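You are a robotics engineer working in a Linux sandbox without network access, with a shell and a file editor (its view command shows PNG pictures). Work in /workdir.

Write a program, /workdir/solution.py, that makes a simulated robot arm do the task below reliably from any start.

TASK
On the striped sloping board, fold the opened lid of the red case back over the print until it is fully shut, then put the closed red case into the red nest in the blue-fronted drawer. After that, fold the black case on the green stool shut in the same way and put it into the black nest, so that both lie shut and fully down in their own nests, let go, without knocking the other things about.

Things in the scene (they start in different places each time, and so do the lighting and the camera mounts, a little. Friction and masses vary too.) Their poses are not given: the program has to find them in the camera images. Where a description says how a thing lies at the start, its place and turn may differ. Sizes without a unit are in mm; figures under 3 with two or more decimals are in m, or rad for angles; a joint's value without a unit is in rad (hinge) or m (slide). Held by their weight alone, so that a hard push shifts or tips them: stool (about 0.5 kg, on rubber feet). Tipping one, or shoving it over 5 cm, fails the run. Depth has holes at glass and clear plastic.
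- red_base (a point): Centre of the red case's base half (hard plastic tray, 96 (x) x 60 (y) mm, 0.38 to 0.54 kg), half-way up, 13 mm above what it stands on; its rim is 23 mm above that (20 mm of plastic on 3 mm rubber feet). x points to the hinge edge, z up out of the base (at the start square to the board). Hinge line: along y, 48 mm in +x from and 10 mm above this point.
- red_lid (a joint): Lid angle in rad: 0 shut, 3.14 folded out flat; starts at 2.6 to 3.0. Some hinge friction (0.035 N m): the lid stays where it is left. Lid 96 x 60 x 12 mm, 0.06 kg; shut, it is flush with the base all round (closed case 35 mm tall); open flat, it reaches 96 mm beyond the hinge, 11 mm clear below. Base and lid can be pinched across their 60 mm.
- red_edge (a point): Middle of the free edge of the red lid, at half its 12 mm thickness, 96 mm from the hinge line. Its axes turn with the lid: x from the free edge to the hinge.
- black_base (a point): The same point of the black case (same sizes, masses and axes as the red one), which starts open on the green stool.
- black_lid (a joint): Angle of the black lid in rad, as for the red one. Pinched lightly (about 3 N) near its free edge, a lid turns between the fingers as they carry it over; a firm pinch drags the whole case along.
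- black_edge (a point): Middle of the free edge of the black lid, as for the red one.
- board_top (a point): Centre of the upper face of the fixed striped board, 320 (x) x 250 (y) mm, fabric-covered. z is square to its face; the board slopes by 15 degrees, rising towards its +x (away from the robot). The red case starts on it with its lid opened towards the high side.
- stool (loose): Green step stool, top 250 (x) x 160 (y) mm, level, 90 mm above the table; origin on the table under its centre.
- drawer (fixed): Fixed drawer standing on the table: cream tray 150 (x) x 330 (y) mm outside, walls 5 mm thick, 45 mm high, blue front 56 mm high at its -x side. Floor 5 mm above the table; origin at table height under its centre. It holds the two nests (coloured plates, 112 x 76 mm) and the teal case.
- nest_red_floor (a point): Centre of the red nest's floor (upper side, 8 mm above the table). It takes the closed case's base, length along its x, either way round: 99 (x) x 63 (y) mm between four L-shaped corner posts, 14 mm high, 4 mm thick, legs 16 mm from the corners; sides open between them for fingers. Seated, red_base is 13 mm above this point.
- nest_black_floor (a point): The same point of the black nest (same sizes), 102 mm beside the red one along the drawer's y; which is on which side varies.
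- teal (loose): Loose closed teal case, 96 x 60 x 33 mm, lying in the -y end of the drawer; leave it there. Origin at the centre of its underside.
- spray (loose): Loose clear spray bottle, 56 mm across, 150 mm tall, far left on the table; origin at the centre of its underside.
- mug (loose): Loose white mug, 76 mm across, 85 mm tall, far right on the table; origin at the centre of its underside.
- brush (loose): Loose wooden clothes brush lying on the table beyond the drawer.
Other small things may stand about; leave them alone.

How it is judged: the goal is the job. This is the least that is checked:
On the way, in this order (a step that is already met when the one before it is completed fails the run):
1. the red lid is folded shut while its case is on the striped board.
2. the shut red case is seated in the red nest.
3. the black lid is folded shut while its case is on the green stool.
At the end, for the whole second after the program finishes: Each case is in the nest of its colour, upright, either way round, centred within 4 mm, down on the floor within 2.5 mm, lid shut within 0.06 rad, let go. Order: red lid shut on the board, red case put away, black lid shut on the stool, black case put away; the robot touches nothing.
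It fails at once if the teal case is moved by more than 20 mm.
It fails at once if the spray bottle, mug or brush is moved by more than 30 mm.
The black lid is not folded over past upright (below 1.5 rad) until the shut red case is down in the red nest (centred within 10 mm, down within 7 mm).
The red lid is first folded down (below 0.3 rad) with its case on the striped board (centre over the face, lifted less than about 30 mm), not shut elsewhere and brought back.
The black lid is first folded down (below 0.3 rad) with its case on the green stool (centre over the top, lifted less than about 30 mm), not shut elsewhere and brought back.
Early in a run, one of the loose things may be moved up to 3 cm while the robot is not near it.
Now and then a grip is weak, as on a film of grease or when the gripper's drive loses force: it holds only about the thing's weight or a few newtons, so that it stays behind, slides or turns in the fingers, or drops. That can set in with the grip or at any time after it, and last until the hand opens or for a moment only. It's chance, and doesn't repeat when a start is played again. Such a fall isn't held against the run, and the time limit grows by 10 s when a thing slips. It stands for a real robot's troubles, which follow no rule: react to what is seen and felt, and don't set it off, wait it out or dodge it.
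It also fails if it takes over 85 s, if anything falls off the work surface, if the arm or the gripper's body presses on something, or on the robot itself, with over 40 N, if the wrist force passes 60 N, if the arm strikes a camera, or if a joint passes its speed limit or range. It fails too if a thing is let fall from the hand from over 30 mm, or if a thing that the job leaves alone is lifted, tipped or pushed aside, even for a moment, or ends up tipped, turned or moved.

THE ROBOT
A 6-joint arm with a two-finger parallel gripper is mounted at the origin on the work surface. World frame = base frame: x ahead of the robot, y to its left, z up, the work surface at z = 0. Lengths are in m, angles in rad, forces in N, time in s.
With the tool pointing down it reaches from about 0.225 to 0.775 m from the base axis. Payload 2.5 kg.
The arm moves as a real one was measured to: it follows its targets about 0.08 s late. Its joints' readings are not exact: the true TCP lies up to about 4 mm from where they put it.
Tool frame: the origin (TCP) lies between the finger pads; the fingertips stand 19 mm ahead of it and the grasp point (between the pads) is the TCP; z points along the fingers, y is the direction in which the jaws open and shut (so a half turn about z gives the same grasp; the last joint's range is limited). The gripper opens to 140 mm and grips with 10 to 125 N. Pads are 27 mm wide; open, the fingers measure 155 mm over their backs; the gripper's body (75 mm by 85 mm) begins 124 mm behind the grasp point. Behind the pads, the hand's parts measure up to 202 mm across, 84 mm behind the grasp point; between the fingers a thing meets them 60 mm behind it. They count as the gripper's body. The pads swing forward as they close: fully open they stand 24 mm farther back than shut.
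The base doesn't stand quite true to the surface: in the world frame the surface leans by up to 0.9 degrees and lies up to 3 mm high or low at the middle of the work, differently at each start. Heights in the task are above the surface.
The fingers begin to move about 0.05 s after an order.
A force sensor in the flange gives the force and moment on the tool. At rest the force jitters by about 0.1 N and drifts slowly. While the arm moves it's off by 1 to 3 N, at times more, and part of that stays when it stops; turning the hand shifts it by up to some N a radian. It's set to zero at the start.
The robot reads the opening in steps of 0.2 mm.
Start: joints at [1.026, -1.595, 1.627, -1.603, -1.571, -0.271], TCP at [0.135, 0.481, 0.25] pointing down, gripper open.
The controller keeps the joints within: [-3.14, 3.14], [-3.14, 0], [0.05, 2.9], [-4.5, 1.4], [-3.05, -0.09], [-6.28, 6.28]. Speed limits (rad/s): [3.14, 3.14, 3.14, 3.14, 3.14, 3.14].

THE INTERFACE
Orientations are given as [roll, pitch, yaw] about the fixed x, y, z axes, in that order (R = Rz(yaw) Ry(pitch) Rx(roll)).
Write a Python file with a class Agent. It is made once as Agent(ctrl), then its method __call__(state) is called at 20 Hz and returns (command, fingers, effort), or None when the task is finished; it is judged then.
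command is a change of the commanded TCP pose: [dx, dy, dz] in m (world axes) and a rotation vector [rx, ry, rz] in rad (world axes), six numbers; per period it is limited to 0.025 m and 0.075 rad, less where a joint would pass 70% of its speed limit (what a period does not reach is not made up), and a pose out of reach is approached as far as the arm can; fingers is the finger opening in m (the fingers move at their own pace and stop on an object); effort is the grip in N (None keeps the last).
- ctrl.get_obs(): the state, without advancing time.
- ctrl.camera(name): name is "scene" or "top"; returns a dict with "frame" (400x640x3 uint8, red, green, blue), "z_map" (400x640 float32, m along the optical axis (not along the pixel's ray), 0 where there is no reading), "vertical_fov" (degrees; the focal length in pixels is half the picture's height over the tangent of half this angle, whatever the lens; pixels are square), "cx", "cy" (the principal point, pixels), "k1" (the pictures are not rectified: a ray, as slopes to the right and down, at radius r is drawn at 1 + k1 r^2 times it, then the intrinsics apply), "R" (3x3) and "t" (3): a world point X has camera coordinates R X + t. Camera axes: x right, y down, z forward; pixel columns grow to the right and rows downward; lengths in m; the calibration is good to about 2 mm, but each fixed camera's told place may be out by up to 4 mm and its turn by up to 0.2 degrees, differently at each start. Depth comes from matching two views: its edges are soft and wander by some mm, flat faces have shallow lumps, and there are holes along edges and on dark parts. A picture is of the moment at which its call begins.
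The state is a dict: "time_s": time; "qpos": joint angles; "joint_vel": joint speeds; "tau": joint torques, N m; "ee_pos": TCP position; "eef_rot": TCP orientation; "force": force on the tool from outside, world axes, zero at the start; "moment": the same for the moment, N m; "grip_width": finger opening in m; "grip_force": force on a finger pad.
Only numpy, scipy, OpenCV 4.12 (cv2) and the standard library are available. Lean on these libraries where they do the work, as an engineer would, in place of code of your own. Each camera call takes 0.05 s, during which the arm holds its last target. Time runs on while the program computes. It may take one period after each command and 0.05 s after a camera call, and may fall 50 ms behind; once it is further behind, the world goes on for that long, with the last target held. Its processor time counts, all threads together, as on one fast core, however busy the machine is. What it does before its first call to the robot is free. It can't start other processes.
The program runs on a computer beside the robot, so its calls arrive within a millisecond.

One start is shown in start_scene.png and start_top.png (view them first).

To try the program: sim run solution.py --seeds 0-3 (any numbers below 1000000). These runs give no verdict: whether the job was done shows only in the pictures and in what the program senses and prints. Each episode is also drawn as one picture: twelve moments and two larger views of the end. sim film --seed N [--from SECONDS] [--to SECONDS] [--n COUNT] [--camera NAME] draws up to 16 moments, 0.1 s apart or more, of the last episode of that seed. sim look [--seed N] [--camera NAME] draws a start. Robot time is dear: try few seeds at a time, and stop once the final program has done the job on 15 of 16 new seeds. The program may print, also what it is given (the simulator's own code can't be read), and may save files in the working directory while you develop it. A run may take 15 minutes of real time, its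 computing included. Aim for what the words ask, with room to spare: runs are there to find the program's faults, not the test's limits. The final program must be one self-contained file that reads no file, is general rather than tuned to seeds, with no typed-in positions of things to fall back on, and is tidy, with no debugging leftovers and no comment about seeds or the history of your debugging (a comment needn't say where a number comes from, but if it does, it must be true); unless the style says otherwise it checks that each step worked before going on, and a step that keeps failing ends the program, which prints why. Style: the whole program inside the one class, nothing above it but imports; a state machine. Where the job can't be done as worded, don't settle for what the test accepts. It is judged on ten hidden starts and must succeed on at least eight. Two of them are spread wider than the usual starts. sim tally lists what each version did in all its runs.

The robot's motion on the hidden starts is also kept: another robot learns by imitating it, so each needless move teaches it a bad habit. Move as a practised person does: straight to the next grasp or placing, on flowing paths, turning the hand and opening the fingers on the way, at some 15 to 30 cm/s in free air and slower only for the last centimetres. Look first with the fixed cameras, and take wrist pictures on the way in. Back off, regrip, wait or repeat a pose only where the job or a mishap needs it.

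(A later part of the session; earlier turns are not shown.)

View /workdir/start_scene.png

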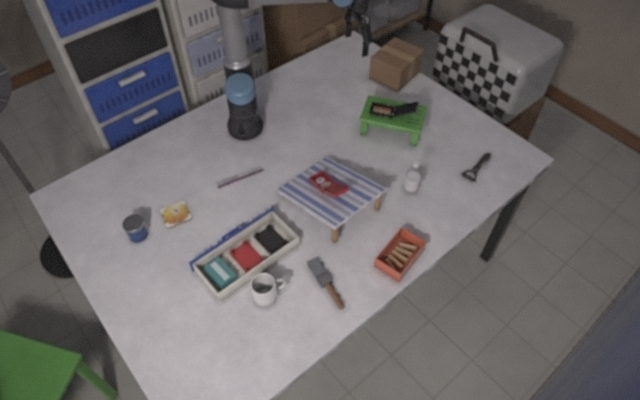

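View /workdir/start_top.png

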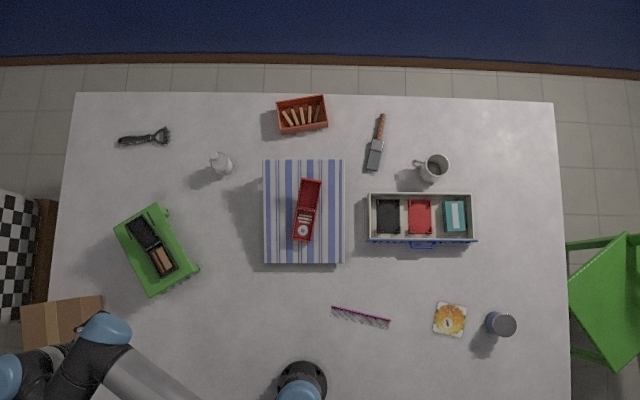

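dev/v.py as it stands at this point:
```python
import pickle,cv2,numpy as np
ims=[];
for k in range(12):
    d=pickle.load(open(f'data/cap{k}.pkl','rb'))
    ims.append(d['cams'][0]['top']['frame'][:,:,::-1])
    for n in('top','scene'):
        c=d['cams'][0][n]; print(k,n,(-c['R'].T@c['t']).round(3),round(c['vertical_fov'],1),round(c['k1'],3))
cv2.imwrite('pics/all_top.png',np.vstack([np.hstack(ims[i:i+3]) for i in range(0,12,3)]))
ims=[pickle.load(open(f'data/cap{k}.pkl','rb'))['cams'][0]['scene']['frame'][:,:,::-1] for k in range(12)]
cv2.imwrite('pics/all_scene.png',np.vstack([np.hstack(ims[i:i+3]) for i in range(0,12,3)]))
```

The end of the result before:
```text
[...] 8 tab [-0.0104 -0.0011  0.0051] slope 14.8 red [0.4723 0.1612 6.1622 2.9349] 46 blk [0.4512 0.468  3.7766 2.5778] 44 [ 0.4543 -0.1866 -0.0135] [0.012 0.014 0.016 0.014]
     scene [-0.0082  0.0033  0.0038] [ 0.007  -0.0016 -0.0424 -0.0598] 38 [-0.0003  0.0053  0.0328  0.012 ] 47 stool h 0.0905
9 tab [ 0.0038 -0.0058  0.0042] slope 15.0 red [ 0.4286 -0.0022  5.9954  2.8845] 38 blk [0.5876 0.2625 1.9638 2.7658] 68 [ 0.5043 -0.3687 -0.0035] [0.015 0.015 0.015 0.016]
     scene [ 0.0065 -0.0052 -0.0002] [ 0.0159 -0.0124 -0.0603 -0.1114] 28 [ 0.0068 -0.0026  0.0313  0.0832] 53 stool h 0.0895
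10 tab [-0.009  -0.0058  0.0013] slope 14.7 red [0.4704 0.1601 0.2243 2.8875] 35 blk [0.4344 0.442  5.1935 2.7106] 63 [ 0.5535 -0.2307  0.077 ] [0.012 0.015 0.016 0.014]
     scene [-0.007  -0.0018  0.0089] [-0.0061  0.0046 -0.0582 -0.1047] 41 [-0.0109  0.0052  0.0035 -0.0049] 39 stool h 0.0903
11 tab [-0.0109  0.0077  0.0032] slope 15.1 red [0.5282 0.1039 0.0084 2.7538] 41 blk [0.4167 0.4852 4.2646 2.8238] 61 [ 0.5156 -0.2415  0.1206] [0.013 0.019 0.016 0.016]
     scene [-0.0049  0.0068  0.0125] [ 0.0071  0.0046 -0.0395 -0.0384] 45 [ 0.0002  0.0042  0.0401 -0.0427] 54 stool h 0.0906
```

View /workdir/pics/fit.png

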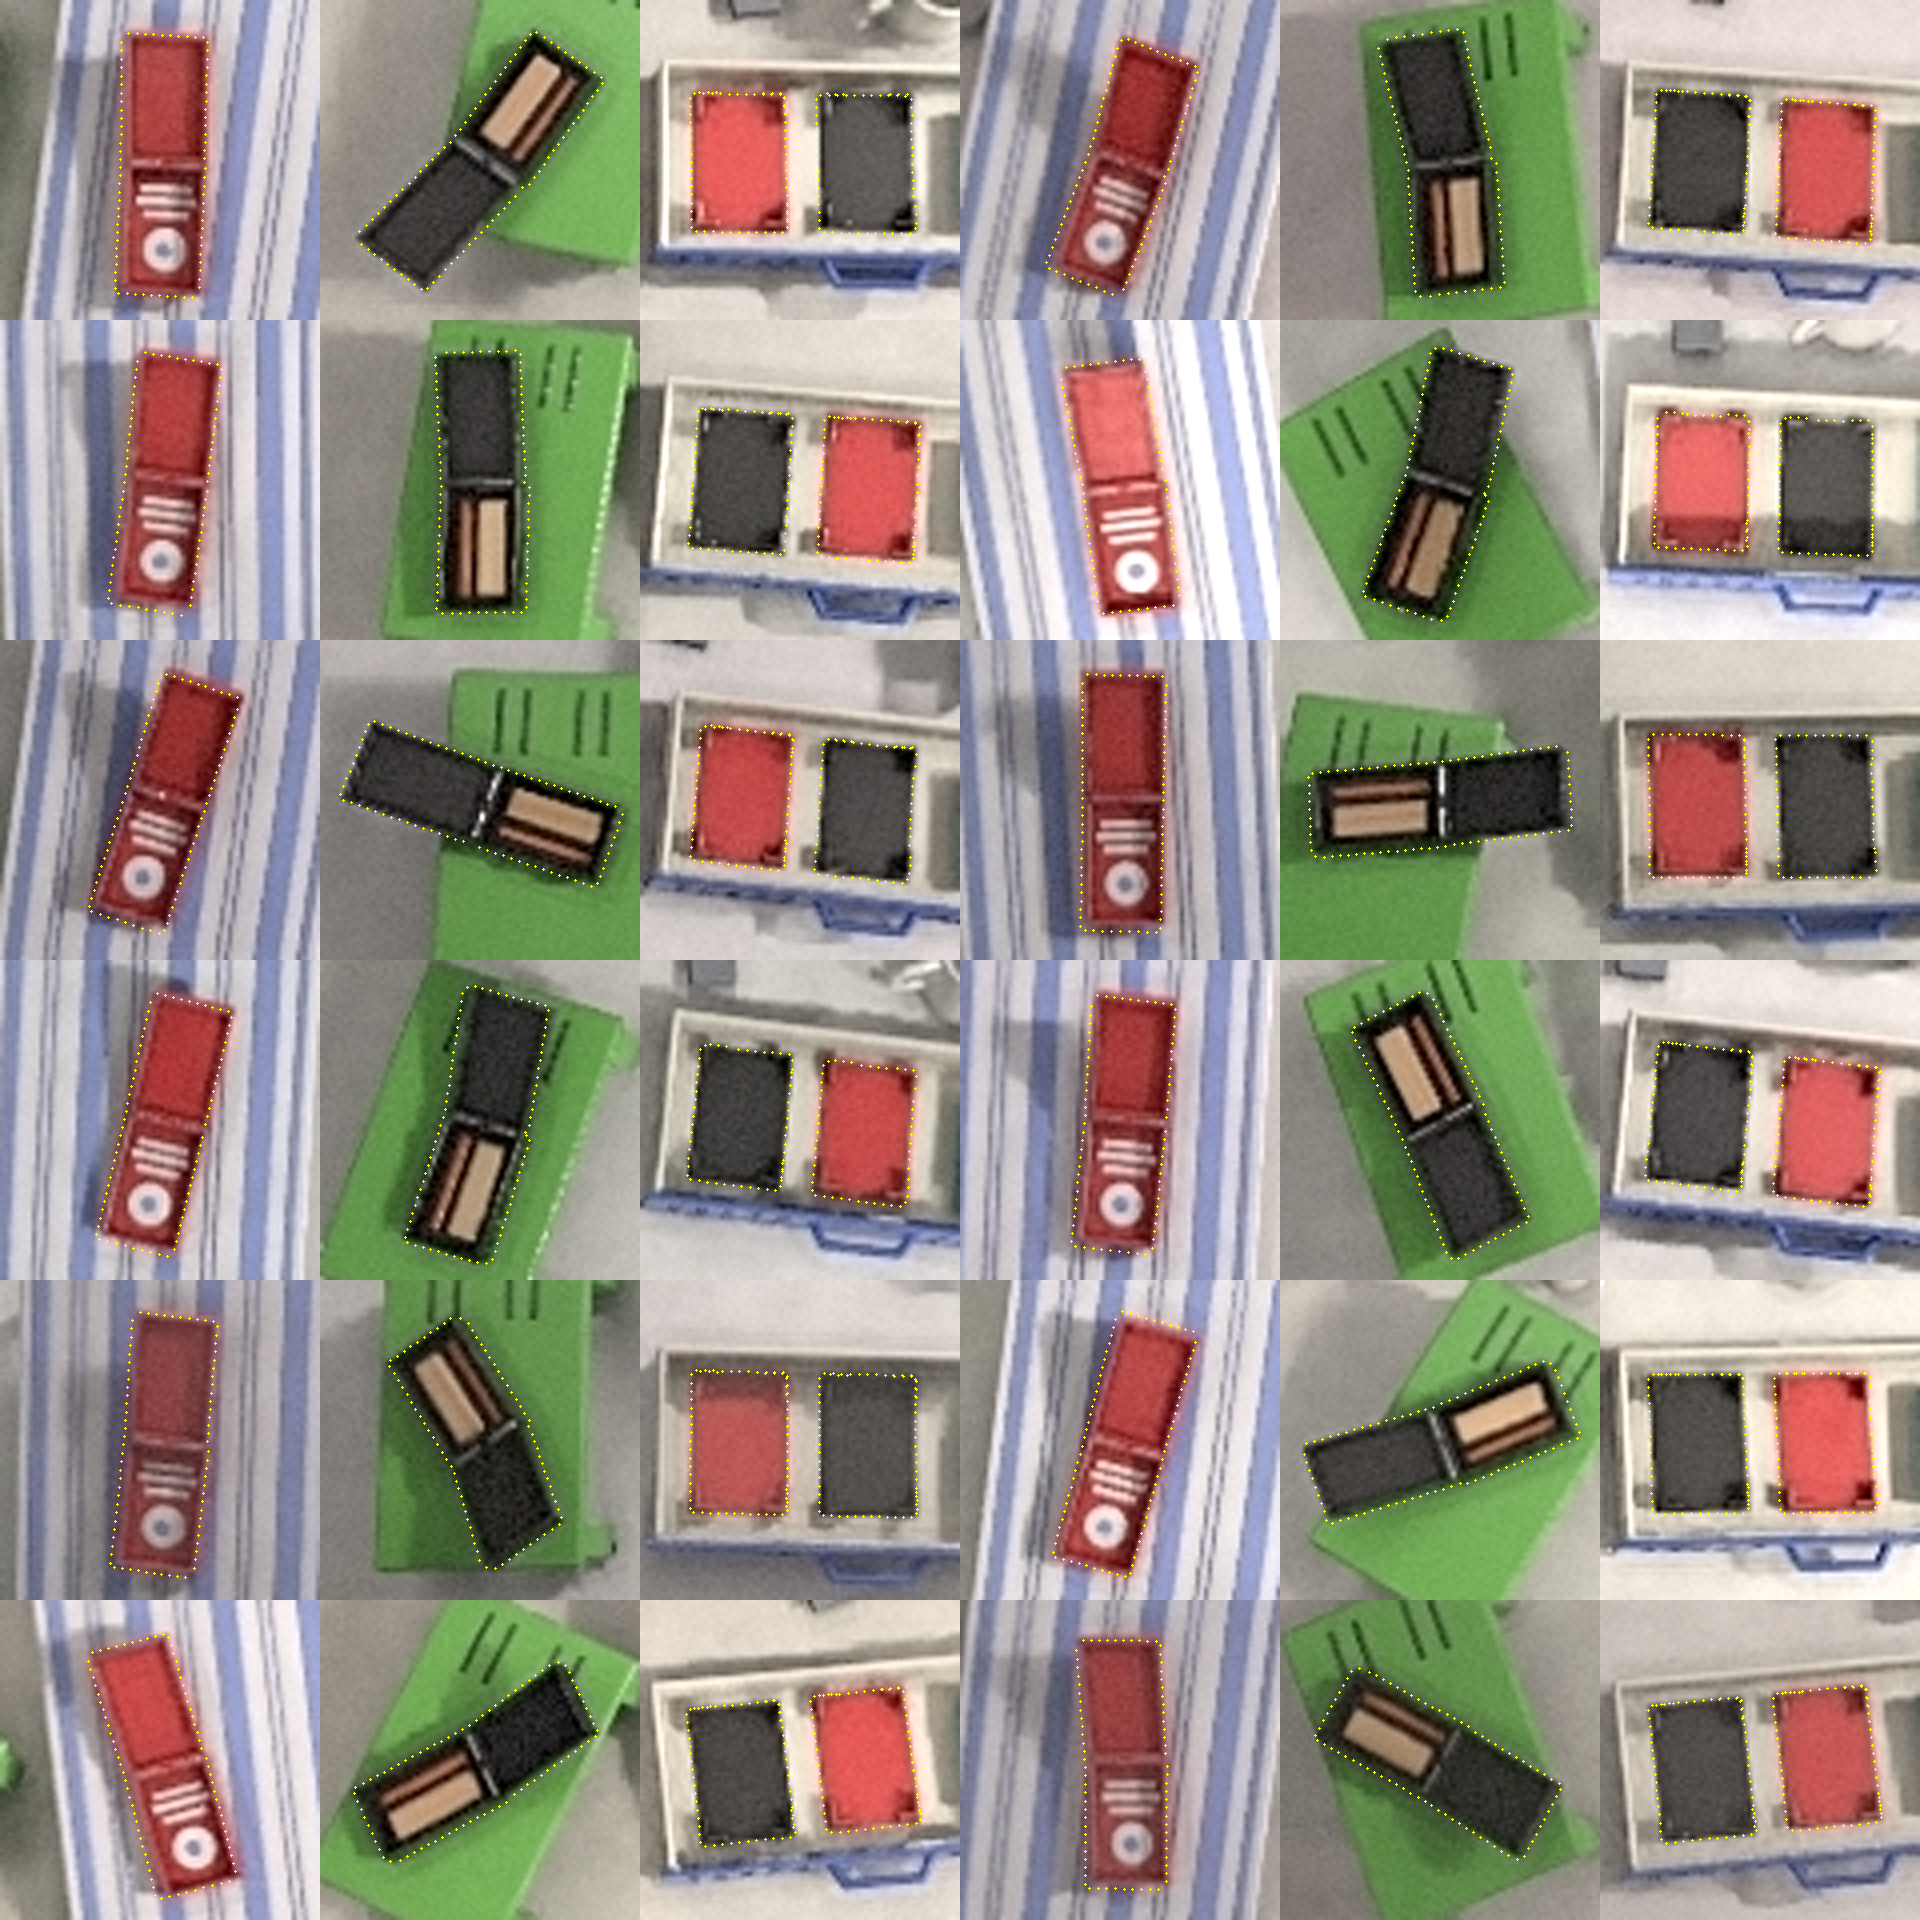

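```bash
cd /workdir; cat > dev/e1.py <<'E'
    def __init__(s, ctrl):
        s.ctrl=ctrl; s.rays={}; s.g=s.run(); s.w=.14; s.eff=10; s.log=False
        np.set_printoptions(precision=4,suppress=True,linewidth=200)
    def __call__(s, st):
        s.st=st
        if not hasattr(s,'p'):
            s.p=st['ee_pos'].copy(); s.R=Rotation.from_euler('xyz',st['eef_rot']).as_matrix()
        p,R=s.p.copy(),s.R.copy()
        try: next(s.g)
        except StopIteration: return None
        if s.log: print(f"{st['time_s']:.2f} {s.log} w {s.w*1e3:.1f} {st['grip_width']*1e3:.1f} gf {st['grip_force']:.1f} F",st['force'].round(1),'M',st['moment'].round(2),'e',((st['ee_pos']-p)*1e3).round(1))
        return np.r_[s.p-p,Rotation.from_matrix(s.R@R.T).as_rotvec()],s.w,s.eff
    def go(s,p,R,T):
        p0,R0=s.p,s.R; rv=Rotation.from_matrix(R@R0.T).as_rotvec(); n=int(T*20)
        for i in range(1,n+1):
            u=i/n;u=u*u*(3-2*u); s.p=p0+(p-p0)*u; s.R=s.turn(rv*u)@R0; yield
    def wait(s,n):
        for _ in range(n): yield
    def run(s):
        v=s.look('top');s.table=s.find_table(v);b=s.find_board(v)
        r,_=s.find_case(v,'red',b,s.above(v['points'],s.table)>.045); print(r)
        o,A=s.pose_on(b,*r[:3]);R=A@np.diag([1,-1,-1.]);n=A[:,2]
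        P=lambda a:o+A@s.lid_point(a,.082,.006)+n*.003
        s.w=.08
        yield from s.go(P(r[3])+n*.08,R,2.5)
        yield from s.go(P(r[3]),R,1)
        s.w=.068
        yield from s.wait(8)
        s.log='close'
        while s.st['grip_force']<2.5 and s.w>.05:
            s.w-=.0005; yield; yield
        yield from s.wait(5)
        s.log='arc'
        for u in np.linspace(0,1,50):
            u=u*u*(3-2*u); s.p=P(r[3]+(-.05-r[3])*u); yield
        yield from s.wait(4)
        s.log='open'
        s.w=.075
        yield from s.wait(6)
        s.log=False
        yield from s.go(s.p+n*.1,R,1)
        yield from s.go(s.p+(-.1,.3,0),R,1.5)
        v=s.look('top');cv2.imwrite('/workdir/pics/e1.png',cv2.resize(v['frame'][130:310,200:400,::-1],None,fx=4,fy=4))
        print(s.fit_outline(v,[('red',lambda q:s.case_boxes(b,*q,0))],r[:3],(.03,.03,.3)))
E
cat dev/head.py dev/const.py dev/vision.py dev/e1.py > dev/x.py; sim run dev/x.py --seeds 1; ls pics
```

```text
seed 1: stopped at 10.18 s: the force at the wrist passed 60 N (10.18 s)
  peaks (forces smoothed over 0.04 s; joint_speed as a share of its limit): {'wrist_N': 66.51, 'joint_speed': 0.21}
  printed:
    [0.4422 0.1674 0.0919 2.7454]
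    3.95 close w 67.5 68.1 gf 0.0 F [-6.7  0.2 -1.4] M [-0.09  0.51 -0.02] e [-0. -0. -0.]
    4.00 close w 67.5 68.1 gf 0.0 F [-6.7  0.5 -1.4] M [-0.07  0.51 -0.02] e [ 0. -0. -0.]
    4.05 close w 67.0 67.6 gf 0.0 F [-7.   0.3 -1.5] M [-0.09  0.49 -0.02] e [ 0. -0. -0.]
    4.10 close w 67.0 67.4 gf 0.0 F [-7.   0.3 -1.7] M [-0.1   0.52 -0.02] e [0. 0. 0.]
    4.15 close w 66.5 66.9 gf 0.0 F [-6.7  0.3 -1.5] M [-0.1   0.5  -0.02] e [ 0. -0. -0.]
    4.20 close w 66.5 66.9 gf 0.0 F [-6.8  0.2 -1.5] M [-0.09  0.51 -0.01] e [ 0. -0.  0.]
    4.25 close w 66.0 66.5 gf 0.0 F [-6.8  0.2 -1.6] M [-0.09  0.51 -0.01] e [ 0. -0.  0.]
    4.30 close w 66.0 66.5 gf 0.0 F [-7.1  0.4 -1.4] M [-0.09  0.5  -0.01] e [ 0. -0. -0.]
    4.35 close w 65.5 66.0 gf 0.0 F [-7.1  0.6 -1.2] M [-0.1   0.51 -0.02] e [ 0. -0. -0.]
    4.40 close w 65.5 66.0 gf 0.0 F [-6.9  0.2 -1.4] M [-0.11  0.5  -0.01] e [ 0. -0.  0.]
    4.45 close w 65.0 65.5 gf 0.0 F [-7.   0.3 -1.5] M [-0.09  0.5  -0.02] e [ 0. -0.  0.]
    4.50 close w 65.0 65.5 gf 0.0 F [-6.7  0.5 -1.1] M [-0.1   0.51 -0.01] e [ 0. -0.  0.]
    4.55 close w 64.5 65.1 gf 0.0 F [-6.9  0.4 -1.5] M [-0.1   0.51 -0.02] e [ 0. -0.  0.]
    4.60 close w 64.5 65.1 gf 0.0 F [-6.6  0.3 -1.7] M [-0.1   0.52 -0.01] e [ 0. -0.  0.]
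    4.65 close w 64.0 64.4 gf 0.0 F [-6.9  0.1 -1.4] M [-0.1   0.51 -0.02] e [ 0. -0.  0.]
    4.70 close w 64.0 64.4 gf 0.0 F [-7.1  0.2 -1.5] M [-0.09  0.5  -0.02] e [ 0. -0.  0.]
    4.75 close w 63.5 63.9 gf 0.0 F [-6.8  0.6 -1.5] M [-0.1   0.51 -0.02] e [ 0. -0.  0.]
    4.80 close w 63.5 63.9 gf 0.0 F [-6.7  0.6 -1.4] M [-0.1   0.51 -0.02] e [ 0. -0.  0.]
    4.85 close w 63.0 63.5 gf 0.0 F [-6.7  0.4 -1.6] M [-0.1   0.51 -0.03] e [ 0. -0.  0.]
    4.90 close w 63.0 63.5 gf 0.0 F [-7.   0.3 -1.3] M [-0.1   0.51 -0.02] e [ 0. -0.  0.]
    4.95 close w 62.5 63.0 gf 0.0 F [-6.8  0.2 -1.4] M [-0.1   0.52 -0.03] e [ 0. -0.  0.]
    5.00 close w 62.5 63.0 gf 0.0 F [-7.   0.1 -1.5] M [-0.11  0.5  -0.02] e [ 0. -0.  0.]
    5.05 close w 62.0 62.6 gf 0.0 F [-6.9  0.4 -1.4] M [-0.11  0.51 -0.02] e [ 0. -0.  0.]
    5.10 close w 62.0 62.6 gf 0.0 F [-6.9  0.6 -1.9] M [-0.11  0.51 -0.02] e [ 0. -0.  0.]
    5.15 close w 61.5 62.1 gf 0.0 F [-6.9  0.4 -1.3] M [-0.11  0.51 -0.03] e [ 0. -0. -0.]
    5.20 close w 61.5 62.1 gf 0.0 F [-6.8  0.4 -1.6] M [-0.11  0.5  -0.02] e [ 0. -0.  0.]
    5.25 close w 61.0 61.4 gf 0.0 F [-7.1  0.2 -1.6] M [-0.11  0.51 -0.02] e [ 0. -0.  0.]
    5.30 close w 61.0 61.4 gf 0.0 F [-6.8  0.2 -1.5] M [-0.11  0.5  -0.02] e [ 0. -0. -0.]
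    5.35 close w 60.5 61.0 gf 0.0 F [-6.8  0.4 -1.6] M [-0.1   0.5  -0.02] e [ 0. -0. -0.]
    5.40 close w 60.5 61.0 gf 0.0 F [-6.9  0.2 -1.4] M [-0.1   0.51 -0.02] e [ 0. -0. -0.]
    5.45 close w 60.0 60.5 gf 0.0 F [-7.   0.2 -1.5] M [-0.1   0.51 -0.02] e [ 0. -0.  0.]
    5.50 close w 60.0 60.5 gf 0.0 F [-6.8  0.2 -1.4] M [-0.11  0.51 -0.02] e [ 0. -0.  0.]
    5.55 close w 59.5 60.0 gf 0.0 F [-7.   0.4 -1.4] M [-0.1   0.5  -0.02] e [ 0. -0.  0.]
    5.60 close w 59.5 60.0 gf 0.0 F [-7.   0.4 -1.4] M [-0.11  0.51 -0.02] e [ 0. -0.  0.]
    5.65 close w 59.0 59.6 gf 0.0 F [-7.   0.4 -1.6] M [-0.1   0.5  -0.02] e [ 0. -0.  0.]
    5.70 close w 59.0 59.6 gf 0.0 F [-6.7  0.3 -1.5] M [-0.11  0.5  -0.02] e [ 0. -0. -0.]
    5.75 close w 58.5 59.1 gf 0.0 F [-6.8  0.5 -1.5] M [-0.11  0.51 -0.02] e [ 0. -0.  0.]
    5.80 close w 58.5 59.1 gf 0.0 F [-6.9  0.4 -1.3] M [-0.11  0.51 -0.03] e [ 0. -0.  0.]
    5.85 close w 58.0 58.4 gf 0.0 F [-6.9  0.4 -1.4] M [-0.11  0.5  -0.03] e [ 0. -0.  0.]
    5.90 close w 58.0 58.4 gf 0.0 F [-6.8  0.4 -1.3] M [-0.1   0.51 -0.03] e [ 0. -0. -0.]
    5.95 close w 57.5 58.0 gf 0.0 F [-7.   0.4 -1.6] M [-0.1   0.51 -0.03] e [ 0. -0. -0.]
    6.00 close w 57.5 58.0 gf 0.0 F [-7.2  0.1 -1.3] M [-0.11  0.51 -0.03] e [ 0. -0.  0.]
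    6.05 close w 57.0 57.5 gf 0.0 F [-6.9  0.6 -1.5] M [-0.1   0.51 -0.01] e [ 0. -0.  0.]
    6.10 close w 57.0 57.5 gf 0.0 F [-7.   0.4 -1.1] M [-0.1   0.5  -0.02] e [ 0. -0.  0.]
    6.15 close w 56.5 57.0 gf 0.0 F [-7.   0.4 -1.3] M [-0.1   0.51 -0.02] e [ 0. -0.  0.]
    6.20 close w 56.5 57.0 gf 0.0 F [-6.9  0.5 -1.2] M [-0.11  0.5  -0.03] e [ 0. -0.  0.]
    6.25 close w 56.0 56.6 gf 0.0 F [-6.9  0.5 -1.3] M [-0.1   0.5  -0.02] e [ 0. -0.  0.]
    6.30 close w 56.0 56.6 gf 0.0 F [-6.8  0.2 -1.4] M [-0.11  0.51 -0.03] e [ 0. -0.  0.]
    6.35 close w 55.5 56.1 gf 0.0 F [-6.9  0.1 -1.6] M [-0.11  0.52 -0.02] e [-0. -0.  0.]
    6.40 close w 55.5 55.9 gf 0.0 F [-7.   0.2 -1.3] M [-0.1   0.51 -0.02] e [ 0. -0.  0.]
    6.45 close w 55.0 55.4 gf 0.0 F [-7.   0.2 -1.4] M [-0.1   0.51 -0.01] e [ 0. -0.  0.]
    6.50 close w 55.0 55.4 gf 0.0 F [-6.9  0.3 -1.3] M [-0.1   0.5  -0.02] e [ 0. -0.  0.]
    6.55 close w 54.5 55.0 gf 0.0 F [-6.8  0.4 -1.4] M [-0.1   0.5  -0.02] e [ 0. -0.  0.]
    6.60 close w 54.5 55.0 gf 0.0 F [-6.8  0.5 -1.4] M [-0.11  0.51 -0.02] e [ 0. -0.  0.]
    6.65 close w 54.0 54.5 gf 0.0 F [-7.   0.5 -1.4] M [-0.1   0.51 -0.02] e [ 0. -0.  0.]
    6.70 close w 54.0 54.5 gf 0.0 F [-6.9  0.3 -1.4] M [-0.1   0.52 -0.02] e [ 0. -0.  0.]
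    6.75 close w 53.5 54.1 gf 0.0 F [-6.8  0.5 -1.4] M [-0.1   0.51 -0.01] e [ 0. -0.  0.]
    6.80 close w 53.5 54.1 gf 0.0 F [-7.   0.4 -1.7] M [-0.1   0.51 -0.02] e [ 0. -0.  0.]
    6.85 close w 53.0 53.6 gf 0.0 F [-6.9  0.4 -1.3] M [-0.1   0.51 -0.01] e [ 0. -0.  0.]
    6.90 close w 53.0 53.6 gf 0.0 F [-7.   0.4 -1.4] M [-0.11  0.51 -0.02] e [ 0. -0.  0.]
    6.95 close w 52.5 52.9 gf 0.0 F [-6.8  0.5 -1.5] M [-0.1   0.51 -0.02] e [ 0. -0.  0.]
    7.00 close w 52.5 52.9 gf 0.0 F [-6.9  0.5 -1.4] M [-0.11  0.51 -0.02] e [ 0. -0.  0.]
    7.05 close w 52.0 52.4 gf 0.0 F [-6.8  0.2 -1.6] M [-0.11  0.51 -0.02] e [ 0. -0.  0.]
    7.10 close w 52.0 52.4 gf 0.0 F [-6.9  0.2 -1.5] M [-0.1   0.51 -0.01] e [ 0. -0.  0.]
    7.15 close w 51.5 52.0 gf 0.0 F [-6.9  0.3 -1.2] M [-0.1   0.52 -0.03] e [ 0. -0. -0.]
    7.20 close w 51.5 52.0 gf 0.0 F [-7.   0.2 -1.3] M [-0.1   0.51 -0.02] e [ 0. -0.  0.]
    7.25 close w 51.0 51.5 gf 0.0 F [-7.1  0.4 -1.3] M [-0.1   0.51 -0.02] e [ 0. -0.  0.]
    7.30 close w 51.0 51.5 gf 0.0 F [-7.   0.3 -1.6] M [-0.1   0.5  -0.03] e [ 0. -0.  0.]
    7.35 close w 50.5 51.1 gf 0.0 F [-7.   0.1 -1.4] M [-0.11  0.51 -0.02] e [ 0. -0. -0.]
    7.40 close w 50.5 51.1 gf 0.0 F [-6.7  0.4 -1.4] M [-0.1   0.52 -0.02] e [ 0. -0.  0.]
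    7.45 close w 50.0 50.6 gf 0.0 F [-6.8  0.3 -1.4] M [-0.1   0.5  -0.02] e [ 0. -0.  0.]
    7.50 close w 50.0 50.6 gf 0.0 F [-7.   0.5 -1.2] M [-0.1   0.5  -0.03] e [ 0. -0.  0.]
    7.55 close w 50.0 49.9 gf 0.0 F [-6.9  0.3 -1.4] M [-0.1   0.51 -0.01] e [ 0. -0.  0.]
    7.60 close w 50.0 49.9 gf 0.0 F [-6.8  0.4 -1.3] M [-0.1   0.5  -0.03] e [ 0. -0.  0.]
    7.65 close w 50.0 49.9 gf 0.0 F [-6.9  0.3 -1.4] M [-0.09  0.51 -0.03] e [ 0. -0. -0.]
    7.70 close w 50.0 49.9 gf 0.0 F [-6.8  0.2 -1.3] M [-0.1   0.52 -0.02] e [ 0. -0. -0.]
    7.75 close w 50.0 49.9 gf 0.0 F [-6.9  0.1 -1.2] M [-0.09  0.51 -0.  ] e [ 0. -0.  0.]
    7.80 arc w 50.0 49.9 gf 0.0 F [-7.1  0.3 -1. ] M [-0.09  0.51 -0.02] e [ 0. -0.  0.]
    7.85 arc w 50.0 49.9 gf 0.0 F [-7.   0.4 -1.3] M [-0.11  0.5  -0.02] e [ 0. -0.  0.]
    7.90 arc w 50.0 49.9 gf 0.0 F [-6.9  0.4 -1.4] M [-0.07  0.49 -0.02] e [ 0.1  0.  -0.2]
    7.95 arc w 50.0 49.9 gf 0.0 F [-6.5  0.2 -1.4] M [-0.07  0.5  -0.02] e [ 0.4  0.  -0.8]
    8.00 arc w 50.0 49.9 gf 0.0 F [-6.6  0.3 -1. ] M [-0.08  0.48 -0.02] e [ 0.8  0.1 -1.4]
    8.05 arc w 50.0 49.9 gf 0.0 F [-7.1  0.5 -1.5] M [-0.08  0.49 -0.02] e [ 1.2  0.1 -2. ]
    8.10 arc w 50.0 49.9 gf 0.0 F [-7.   0.1 -0.8] M [-0.07  0.48 -0.02] e [ 1.7  0.2 -2.5]
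    8.15 arc w 50.0 49.9 gf 0.0 F [-6.4 -0.  -0.9] M [-0.07  0.49 -0.01] e [ 2.2  0.2 -3. ]
    8.20 arc w 50.0 49.9 gf 0.0 F [-6.5  0.8 -1.7] M [-0.08  0.48 -0.02] e [ 2.6  0.3 -3.4]
    8.25 arc w 50.0 49.9 gf 0.0 F [-7.6  0.3 -1.5] M [-0.08  0.47 -0.02] e [ 3.2  0.4 -3.7]
    8.30 arc w 50.0 49.9 gf 0.0 F [-7.2  0.1 -0.6] M [-0.07  0.47 -0.03] e [ 3.7  0.4 -3.9]
    8.35 arc w 50.0 49.9 gf 0.0 F [-7.3 -0.3 -1.3] M [-0.08  0.48 -0.04] e [ 4.3  0.5 -4.1]
    8.40 arc w 50.0 49.9 gf 0.0 F [-6.2  0.1 -0.9] M [-0.06  0.48 -0.01] e [ 4.9  0.5 -4.1]
    8.45 arc w 50.0 49.9 gf 0.0 F [-6.1  0.2 -1.8] M [-0.08  0.49 -0.02] e [ 5.5  0.6 -4.1]
    8.50 arc w 50.0 49.9 gf 0.0 F [-6.3 -0.1 -1.1] M [-0.07  0.47 -0.04] e [ 6.1  0.6 -4. ]
    8.55 arc w 50.0 49.9 gf 0.0 F [-7.   0.4 -0.7] M [-0.08  0.46 -0.02] e [ 6.7  0.7 -3.7]
    8.60 arc w 50.0 49.9 gf 0.0 F [-7.2  1.1 -1.5] M [-0.08  0.47 -0.03] e [ 7.2  0.7 -3.4]
    8.65 arc w 50.0 49.9 gf 0.0 F [-7.  -0.1 -1.1] M [-0.07  0.47 -0.02] e [ 7.8  0.8 -3. ]
    8.70 arc w 50.0 49.9 gf 0.0 F [-6.7 -0.3 -1.4] M [-0.07  0.47 -0.02] e [ 8.3  0.8 -2.5]
    8.75 arc w 50.0 49.9 gf 0.0 F [-6.2  0.1 -0.8] M [-0.07  0.47 -0.01] e [ 8.7  0.9 -1.9]
    8.80 arc w 50.0 49.9 gf 0.0 F [-6.7 -0.4 -0.9] M [-0.08  0.47 -0.02] e [ 9.1  0.9 -1.2]
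    8.85 arc w 50.0 49.9 gf 0.0 F [-6.5 -0.6 -0.4] M [-0.08  0.48 -0.01] e [ 9.3  0.9 -0.5]
    8.90 arc w 50.0 49.9 gf 0.0 F [-7.4 -0.7 -1.4] M [-0.08  0.49 -0.03] e [9.5 0.9 0.3]
    8.95 arc w 50.0 49.9 gf 0.0 F [-7.3  0.1 -1.5] M [-0.08  0.5  -0.01] e [9.6 0.9 1.1]
    9.00 arc w 50.0 49.9 gf 0.0 F [-6.9 -0.5 -1.1] M [-0.08  0.5  -0.03] e [9.6 0.9 1.9]
    9.05 arc w 50.0 49.9 gf 0.0 F [-5.8 -0.1 -0.9] M [-0.08  0.49 -0.01] e [9.5 0.9 2.8]
    9.10 arc w 50.0 49.9 gf 0.0 F [-7.2 -0.9 -0.8] M [-0.08  0.51 -0.03] e [9.2 0.8 3.6]
    9.15 arc w 50.0 49.9 gf 0.0 F [-6.6 -0.3  0.3] M [-0.08  0.5  -0.02] e [8.9 0.8 4.3]
    9.20 arc w 50.0 49.9 gf 0.0 F [-6.4  0.3  0.2] M [-0.08  0.51 -0.02] e [8.5 0.7 5. ]
    9.25 arc w 50.0 49.9 gf 0.0 F [-6.5  0.3 -0.3] M [-0.08  0.52 -0.02] e [8.  0.7 5.7]
    9.30 arc w 50.0 49.9 gf 0.0 F [-6.6  0.8 -0.5] M [-0.06  0.54 -0.01] e [7.4 0.6 6.3]
    9.35 arc w 50.0 49.9 gf 0.0 F [-7.5 -0.7 -0.5] M [-0.08  0.52 -0.01] e [6.8 0.6 6.8]
    9.40 arc w 50.0 49.9 gf 0.0 F [-7.7  0.2 -1.7] M [-0.09  0.54 -0.02] e [6.1 0.5 7.2]
    9.45 arc w 50.0 49.9 gf 0.0 F [-7.4  0.1 -0.7] M [-0.08  0.54 -0.02] e [5.4 0.4 7.4]
    9.50 arc w 50.0 49.9 gf 0.0 F [-7.2 -0.2 -1. ] M [-0.07  0.52 -0.03] e [4.7 0.3 7.6]
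    9.55 arc w 50.0 49.9 gf 0.0 F [-6.8  0.7 -0.4] M [-0.08  0.54 -0.03] e [4.  0.3 7.7]
    9.60 arc w 50.0 49.9 gf 0.0 F [-7.4  0.6 -0.4] M [-0.08  0.54 -0.01] e [3.3 0.2 7.7]
    9.65 arc w 50.0 49.9 gf 0.0 F [-6.8 -0.7 -0.6] M [-0.08  0.52 -0.02] e [2.6 0.1 7.6]
    9.70 arc w 50.0 49.9 gf 0.0 F [-6.8 -0.  -0.3] M [-0.08  0.54 -0.01] e [2.  0.1 7.3]
    9.75 arc w 50.0 49.9 gf 0.0 F [-7.6  0.   0.1] M [-0.09  0.53 -0.02] e [1.4 0.1 7.1]
    9.80 arc w 50.0 49.9 gf 0.0 F [-7.7 -0.9  0.2] M [-0.1   0.53 -0.03] e [0.9 0.  6.7]
    9.85 arc w 50.0 49.9 gf 0.0 F [-7.4 -0.4 -0.7] M [-0.09  0.55 -0.03] e [ 0.5 -0.   6.3]
    9.90 arc w 50.0 49.9 gf 0.0 F [-7.7 -0.2 -1.3] M [-0.09  0.53 -0.02] e [ 0.2 -0.1  5.8]
    9.95 arc w 50.0 49.9 gf 0.0 F [-7.3 -0.4 -1.6] M [-0.08  0.54 -0.03] e [-0.1 -0.1  5.3]
    10.00 arc w 50.0 49.9 gf 1.1 F [-5.1  0.1  1.1] M [-0.11 -0.21  0.  ] e [-0.3 -0.1  4.8]
    10.05 arc w 50.0 49.9 gf 1.9 F [-3.4  0.1  4.5] M [-0.15 -0.71  0.02] e [ 0.  -0.1  4.5]
    10.10 arc w 50.0 49.9 gf 2.4 F [-3.  -0.2  5. ] M [-0.19 -1.08  0.02] e [ 0.3 -0.1  4.2]
    10.15 arc w 50.0 50.1 gf 30.7 F [-35.2  -4.8  55.5] M [-2.3   5.06 -0.76] e [ 0.6 -0.3  4. ]
seed 1 drawn, picture: /workdir/pics/film_13_1.png
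1 run
all_scene.png
all_top.png
film_13_1.png
fit.png
z0.png
z5.png
```

View /workdir/pics/film_13_1.png

```bash
cd /workdir; sim film --seed 1 --from 3 --to 10.2 --n 4; ls pics
```

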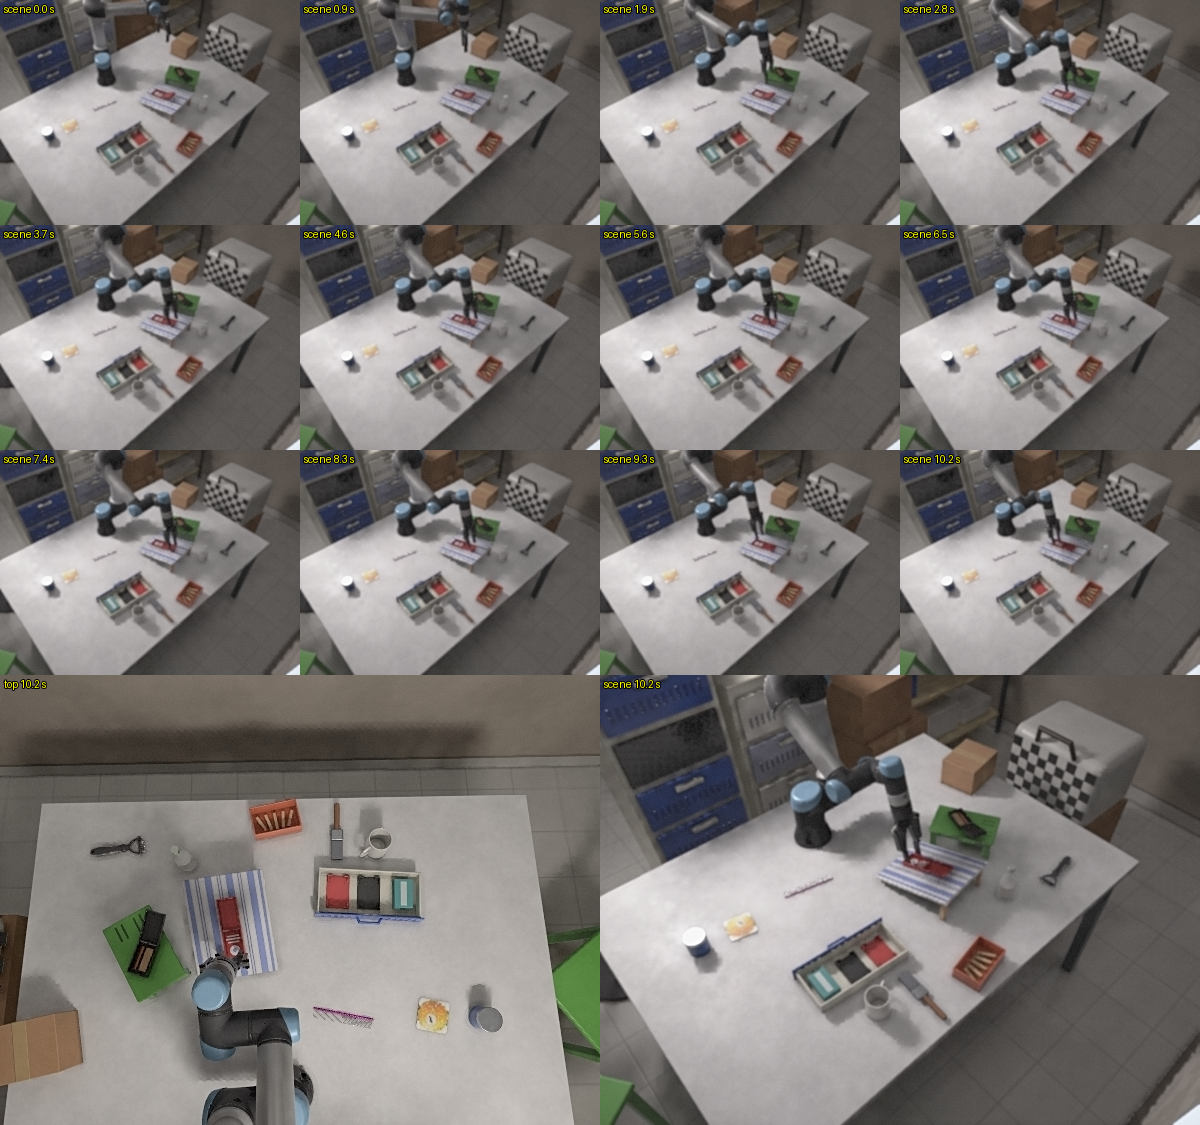

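```text
picture: /workdir/pics/part_0_1.png
all_scene.png
all_top.png
film_13_1.png
fit.png
part_0_1.png
z0.png
z5.png
```

```bash
cd /workdir; sim film --seed 1 --from 2.6 --to 7.5 --n 4 --camera top;  python3 -c "
import cv2
a=cv2.imread('pics/part_0_1.png');print(a.shape)"; ls pics
```

View /workdir/pics/part_0_1.png

```text
picture: /workdir/pics/part_1_1.png
(900, 1200, 3)
all_scene.png
all_top.png
film_13_1.png
fit.png
part_0_1.png
part_1_1.png
z0.png
z5.png
```

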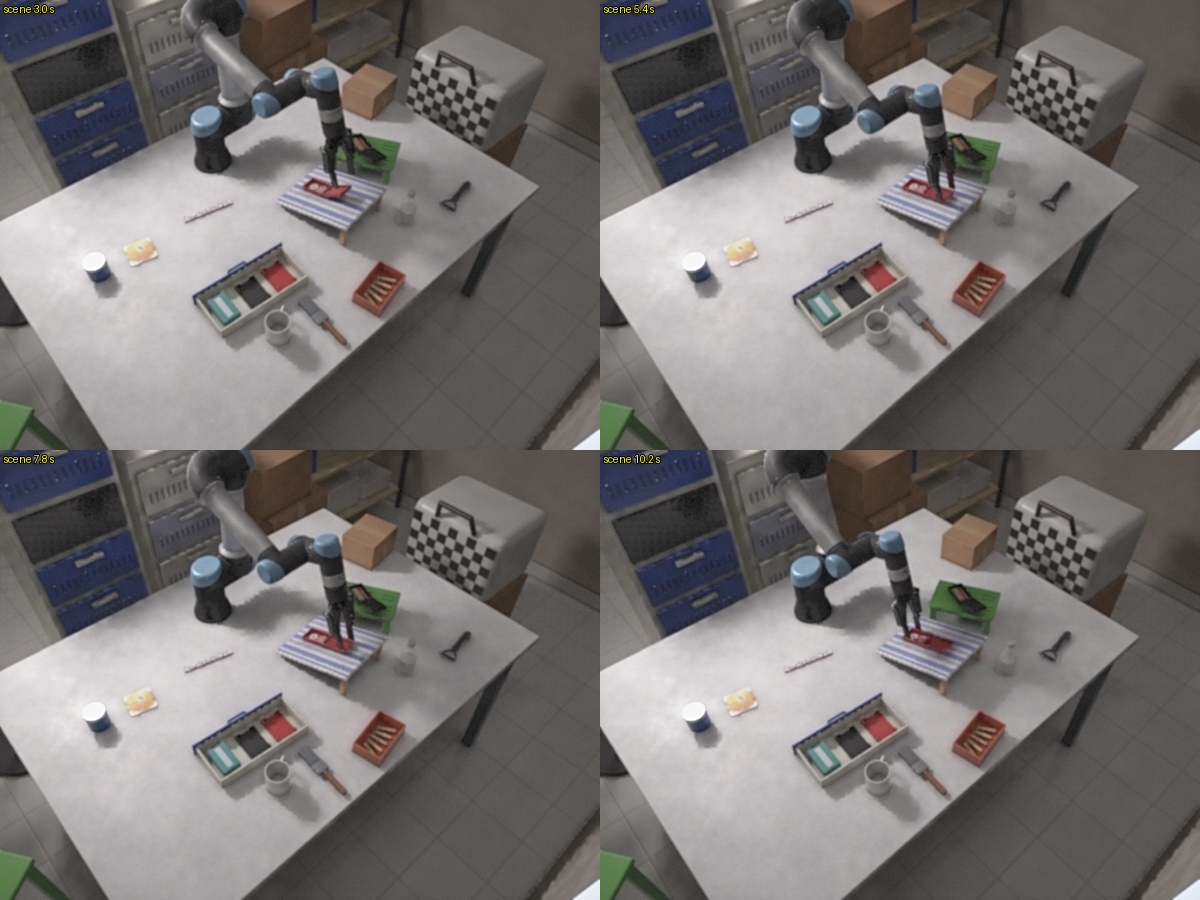

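View /workdir/pics/part_1_1.png

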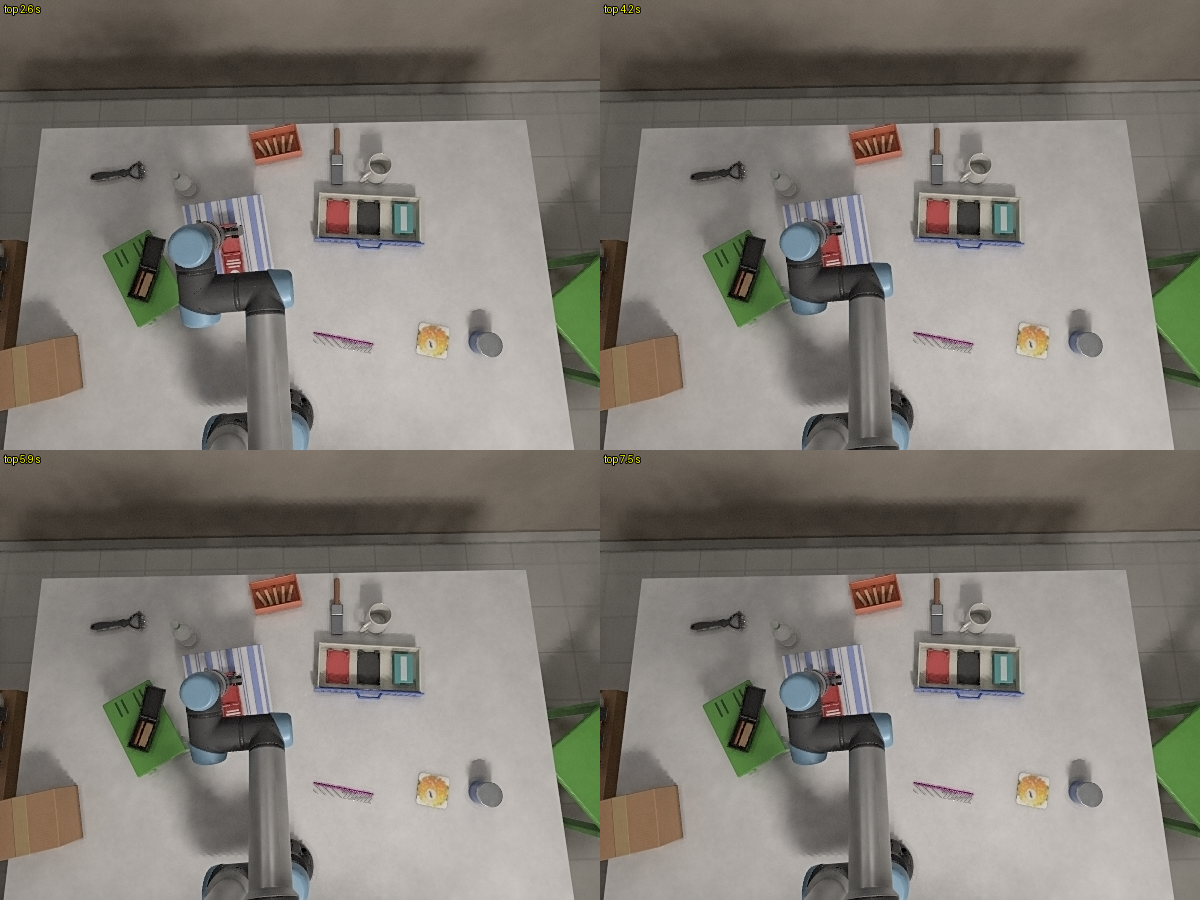

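```bash
cd /workdir; python3 - <<'E'
s=open('dev/e1.py').read()
i=s.index("        s.w=.08\n")
s=s[:i]+'''        import pickle
        shots=[]
        def snap(): shots.append((s.ctrl.get_obs(),s.ctrl.camera('top'),s.ctrl.camera('scene')))
        snap()
        s.w=.1
        yield from s.go(P(r[3])+n*.08,R,2.5)
        yield from s.wait(4);snap()
        yield from s.go(P(r[3]),R,1)
        yield from s.wait(4);snap()
        F0=s.st['force'].copy();M0=s.st['moment'].copy()
        while s.st['grip_force']<.1 and s.w>.055:
            s.w-=.001; yield
        s.log='touch'
        yield from s.wait(4)
        d=(s.st['force']-F0)@A[:,1]; w=s.st['grip_width']
        off=A[:,1]*np.sign(d)*(w-.06)/2
        print('touch',w,d,off)
        s.log=False
        yield from s.go(P(r[3])+off,R,.4)
        s.w=.0615
        yield from s.wait(5)
        s.log='close'
        while s.st['grip_force']<2 and s.w>.055:
            s.w-=.0002; yield
        yield from s.wait(3)
        s.log='arc'
        for u in np.linspace(0,1,50):
            u=u*u*(3-2*u); s.p=P(r[3]+(-.05-r[3])*u)+off; yield
            if abs(s.st['force']-F0).max()>12: break
        yield from s.wait(4);snap()
        s.log=False
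        s.w=.075
        yield from s.wait(6)
        yield from s.go(s.p+n*.1,R,1)
        yield from s.go(np.array([.33,-.08,.1]),np.diag([1,-1,-1.]),1.5)
        s.w=.06
        yield from s.go(np.array([.27,.0,.04]),np.diag([1,-1,-1.]),1)
        yield from s.wait(4);snap()
        F0=s.st['force'].copy()
        while s.st['force'][2]-F0[2]<4:
            s.p=s.p-(0,0,.0005); yield
        s.log='table'
        yield from s.wait(4)
        s.log=False
        print('table touch',s.above(s.st['ee_pos'],s.table),s.st['ee_pos'])
        yield from s.go(s.p+(0,0,.15),s.R,.7)
        yield from s.go(np.array([.3,-.3,.2]),s.R,1.3)
        yield from s.wait(4);snap()
        v=s.look('top')
        print(s.fit_outline(v,[('red',lambda q:s.case_boxes(b,*q,0))],r[:3],(.03,.03,.3)))
        pickle.dump((shots,r,b,off),open('/workdir/data/e2_%d.pkl'%(r[0]*1e3),'wb'))
'''
open('dev/e2.py','w').write(s)
E
cat dev/head.py dev/const.py dev/vision.py dev/e2.py > dev/x.py; sim run dev/x.py --seeds 1
```

```text
seed 1: ran (18.65 s)
  peaks (forces smoothed over 0.04 s; joint_speed as a share of its limit): {'wrist_N': 42.57, 'joint_speed': 0.33}
  printed:
    [0.4422 0.1674 0.0919 2.7454]
    5.30 touch w 79.0 80.0 gf 0.6 F [-7.2 -1.4 -0.8] M [-0.48  0.43 -0.11] e [ 0.  -0.1  0. ]
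    5.35 touch w 79.0 79.1 gf 0.6 F [-7.  -1.2 -0.9] M [-0.48  0.36 -0.11] e [ 0.1 -0.2  0.1]
    5.40 touch w 79.0 79.1 gf 0.6 F [-7.1 -1.3 -0.6] M [-0.48  0.36 -0.09] e [ 0.1 -0.2  0.1]
    5.45 touch w 79.0 79.1 gf 0.6 F [-7.2 -1.2 -0.8] M [-0.48  0.36 -0.09] e [ 0.1 -0.2  0.1]
    touch 0.07912 -1.3180938052523292 [ 0.0009 -0.0095 -0.0002]
    6.15 close w 61.3 61.4 gf 0.0 F [-7.7  0.3 -0.9] M [-0.08  0.51 -0.02] e [ 0. -0. -0.]
    6.20 close w 61.1 61.4 gf 0.0 F [-7.7  0.4 -0.8] M [-0.08  0.5  -0.02] e [ 0. -0. -0.]
    6.25 close w 60.9 61.4 gf 0.0 F [-7.7  0.4 -0.9] M [-0.07  0.5  -0.02] e [ 0. -0. -0.]
    6.30 close w 60.7 61.2 gf 0.0 F [-7.6  0.2 -1. ] M [-0.08  0.5  -0.02] e [-0.  0. -0.]
    6.35 close w 60.5 61.0 gf 0.0 F [-7.7  0.  -1.2] M [-0.08  0.5  -0.02] e [-0.  0. -0.]
    6.40 close w 60.3 60.7 gf 0.0 F [-7.8  0.1 -0.8] M [-0.11  0.5  -0.02] e [-0. -0. -0.]
    6.45 close w 60.1 60.5 gf 0.2 F [-7.7 -0.2 -0.9] M [-0.2   0.5  -0.04] e [ 0. -0.  0.]
    6.50 close w 59.9 60.3 gf 0.4 F [-7.6 -0.6 -0.9] M [-0.31  0.5  -0.07] e [ 0.  -0.1  0. ]
    6.55 close w 59.7 60.3 gf 1.7 F [-7.4 -0.5 -0.9] M [-0.34  0.48 -0.05] e [ 0.  -0.1  0. ]
    6.60 close w 59.7 60.0 gf 3.5 F [-7.3 -0.4 -0.9] M [-0.37  0.47 -0.03] e [ 0.  -0.1  0. ]
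    6.65 close w 59.7 59.8 gf 5.5 F [-7.6 -0.4 -0.8] M [-0.38  0.45 -0.02] e [ 0.  -0.1  0. ]
    6.70 close w 59.7 59.8 gf 5.5 F [-7.4 -0.6 -0.9] M [-0.39  0.47 -0.03] e [ 0.  -0.1  0. ]
    6.75 arc w 59.7 59.8 gf 5.5 F [-7.3 -0.4 -0.8] M [-0.39  0.46 -0.03] e [ 0.  -0.1  0. ]
    6.80 arc w 59.7 59.8 gf 5.5 F [-7.5 -0.5 -1.1] M [-0.38  0.46 -0.02] e [ 0.  -0.1  0. ]
    6.85 arc w 59.7 59.8 gf 5.5 F [-7.  -0.4 -1.2] M [-0.37  0.36 -0.03] e [ 0.2 -0.1 -0.2]
    6.90 arc w 59.7 59.8 gf 5.5 F [-6.3 -0.4 -1.9] M [-0.32  0.17 -0.  ] e [ 0.5 -0.1 -0.7]
    6.95 arc w 59.7 59.8 gf 5.6 F [-6.1 -0.3 -2.1] M [-0.32  0.13  0.03] e [ 0.9  0.  -1.3]
    7.00 arc w 59.7 59.8 gf 5.6 F [-5.4 -0.9 -2.5] M [-0.4   0.14  0.02] e [ 1.3  0.  -2. ]
    7.05 arc w 59.7 59.8 gf 5.6 F [-4.8 -1.3 -3.3] M [-0.39  0.11  0.02] e [ 1.7  0.1 -2.5]
    7.10 arc w 59.7 59.8 gf 5.7 F [-5.9 -1.2 -2.7] M [-0.41  0.12  0.01] e [ 2.2  0.1 -3. ]
    7.15 arc w 59.7 59.8 gf 5.8 F [-5.8 -0.5 -2.7] M [-0.43  0.12  0.02] e [ 2.7  0.2 -3.4]
    7.20 arc w 59.7 59.8 gf 6.0 F [-6.1 -1.3 -3.2] M [-0.45  0.13  0.01] e [ 3.2  0.2 -3.7]
    7.25 arc w 59.7 59.8 gf 6.1 F [-6.1 -1.4 -3.2] M [-0.48  0.14  0.02] e [ 3.8  0.3 -4. ]
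    7.30 arc w 59.7 59.8 gf 6.2 F [-5.9 -2.  -3.6] M [-0.46  0.15  0.02] e [ 4.3  0.3 -4.2]
    7.35 arc w 59.7 59.8 gf 6.2 F [-6.4 -2.  -2.7] M [-0.46  0.13  0.  ] e [ 4.9  0.4 -4.2]
    7.40 arc w 59.7 59.8 gf 6.0 F [-5.4 -1.6 -2.9] M [-0.45  0.13  0.01] e [ 5.5  0.4 -4.2]
    7.45 arc w 59.7 59.8 gf 5.7 F [-5.5 -0.8 -2.3] M [-0.45  0.11  0.  ] e [ 6.1  0.5 -4.1]
    7.50 arc w 59.7 59.8 gf 5.3 F [-5.6 -1.1 -1.8] M [-0.42  0.13 -0.01] e [ 6.7  0.5 -3.8]
    7.55 arc w 59.7 59.8 gf 4.7 F [-6.  -1.3 -2.7] M [-0.31  0.19 -0.01] e [ 7.3  0.6 -3.5]
    7.60 arc w 59.7 59.8 gf 4.8 F [-5.6 -0.5 -3.2] M [-0.35  0.22 -0.02] e [ 7.8  0.7 -3.1]
    7.65 arc w 59.7 59.8 gf 5.0 F [-4.6 -1.5 -0.3] M [-0.25 -0.32 -0.03] e [ 8.4  0.7 -2.4]
    7.70 arc w 59.7 59.8 gf 5.2 F [-4.2 -0.8  1.1] M [-0.21 -0.53 -0.  ] e [ 9.   0.8 -1.6]
    7.75 arc w 59.7 59.8 gf 5.5 F [-4.1 -1.4  3.2] M [-0.11 -0.69  0.02] e [ 9.5  0.8 -0.8]
    7.80 arc w 59.7 59.8 gf 5.8 F [-4.7 -0.1  4.4] M [-0.03 -0.79  0.04] e [9.9 0.9 0.1]
    7.85 arc w 59.7 59.8 gf 6.1 F [-4.9  1.1  4.4] M [ 0.03 -0.86  0.07] e [10.2  0.9  1. ]
    7.90 arc w 59.7 59.8 gf 6.4 F [-4.8  0.3  6. ] M [ 0.05 -0.89  0.08] e [10.3  0.9  2. ]
    7.95 arc w 59.7 59.8 gf 6.8 F [-3.8  0.3  8.1] M [ 0.07 -0.86  0.07] e [10.4  0.9  2.9]
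    8.00 arc w 59.7 59.8 gf 7.1 F [-6.   0.9  9.1] M [ 0.07 -0.75  0.08] e [10.3  0.9  3.8]
    8.05 arc w 59.7 59.8 gf 7.5 F [-7.7  1.4  9.1] M [ 0.04 -0.6   0.07] e [10.1  0.9  4.7]
    8.10 arc w 59.7 59.8 gf 7.9 F [-8.2  0.4 11.2] M [ 0.01 -0.39  0.06] e [9.8 0.9 5.5]
    8.15 arc w 59.7 59.8 gf 8.2 F [-10.3  -0.2   9.8] M [-0.13  0.23  0.05] e [4.  0.4 2.8]
    8.20 arc w 59.7 59.8 gf 8.2 F [-9.2  0.7  8.4] M [-0.12  0.12  0.04] e [1.4 0.2 1.5]
    8.25 arc w 59.7 59.8 gf 8.2 F [-8.9  0.4  9.4] M [-0.1  -0.06  0.07] e [0.8 0.1 1.2]
    14.80 table w 60.0 60.0 gf 9.2 F [-12.7   3.8  18.4] M [ 0.53  2.25 -0.23] e [ 0.1 -0.2  0.9]
    14.85 table w 60.0 60.0 gf 18.5 F [-20.3   8.6  37.5] M [ 1.85  4.92 -0.35] e [ 0.2 -0.3  0.7]
    14.90 table w 60.0 60.0 gf 19.6 F [-21.6   9.5  39.5] M [ 2.08  5.43 -0.36] e [ 0.2 -0.3  0.7]
    14.95 table w 60.0 60.0 gf 19.5 F [-21.7   9.3  39.4] M [ 2.09  5.48 -0.37] e [ 0.2 -0.3  0.7]
    table touch 0.026581034899653296 [ 0.2702 -0.0003  0.0177]
    (array([0.4407, 0.1721, 0.1167]), 29)
seed 1 drawn, picture: /workdir/pics/film_14_1.png
1 run
```

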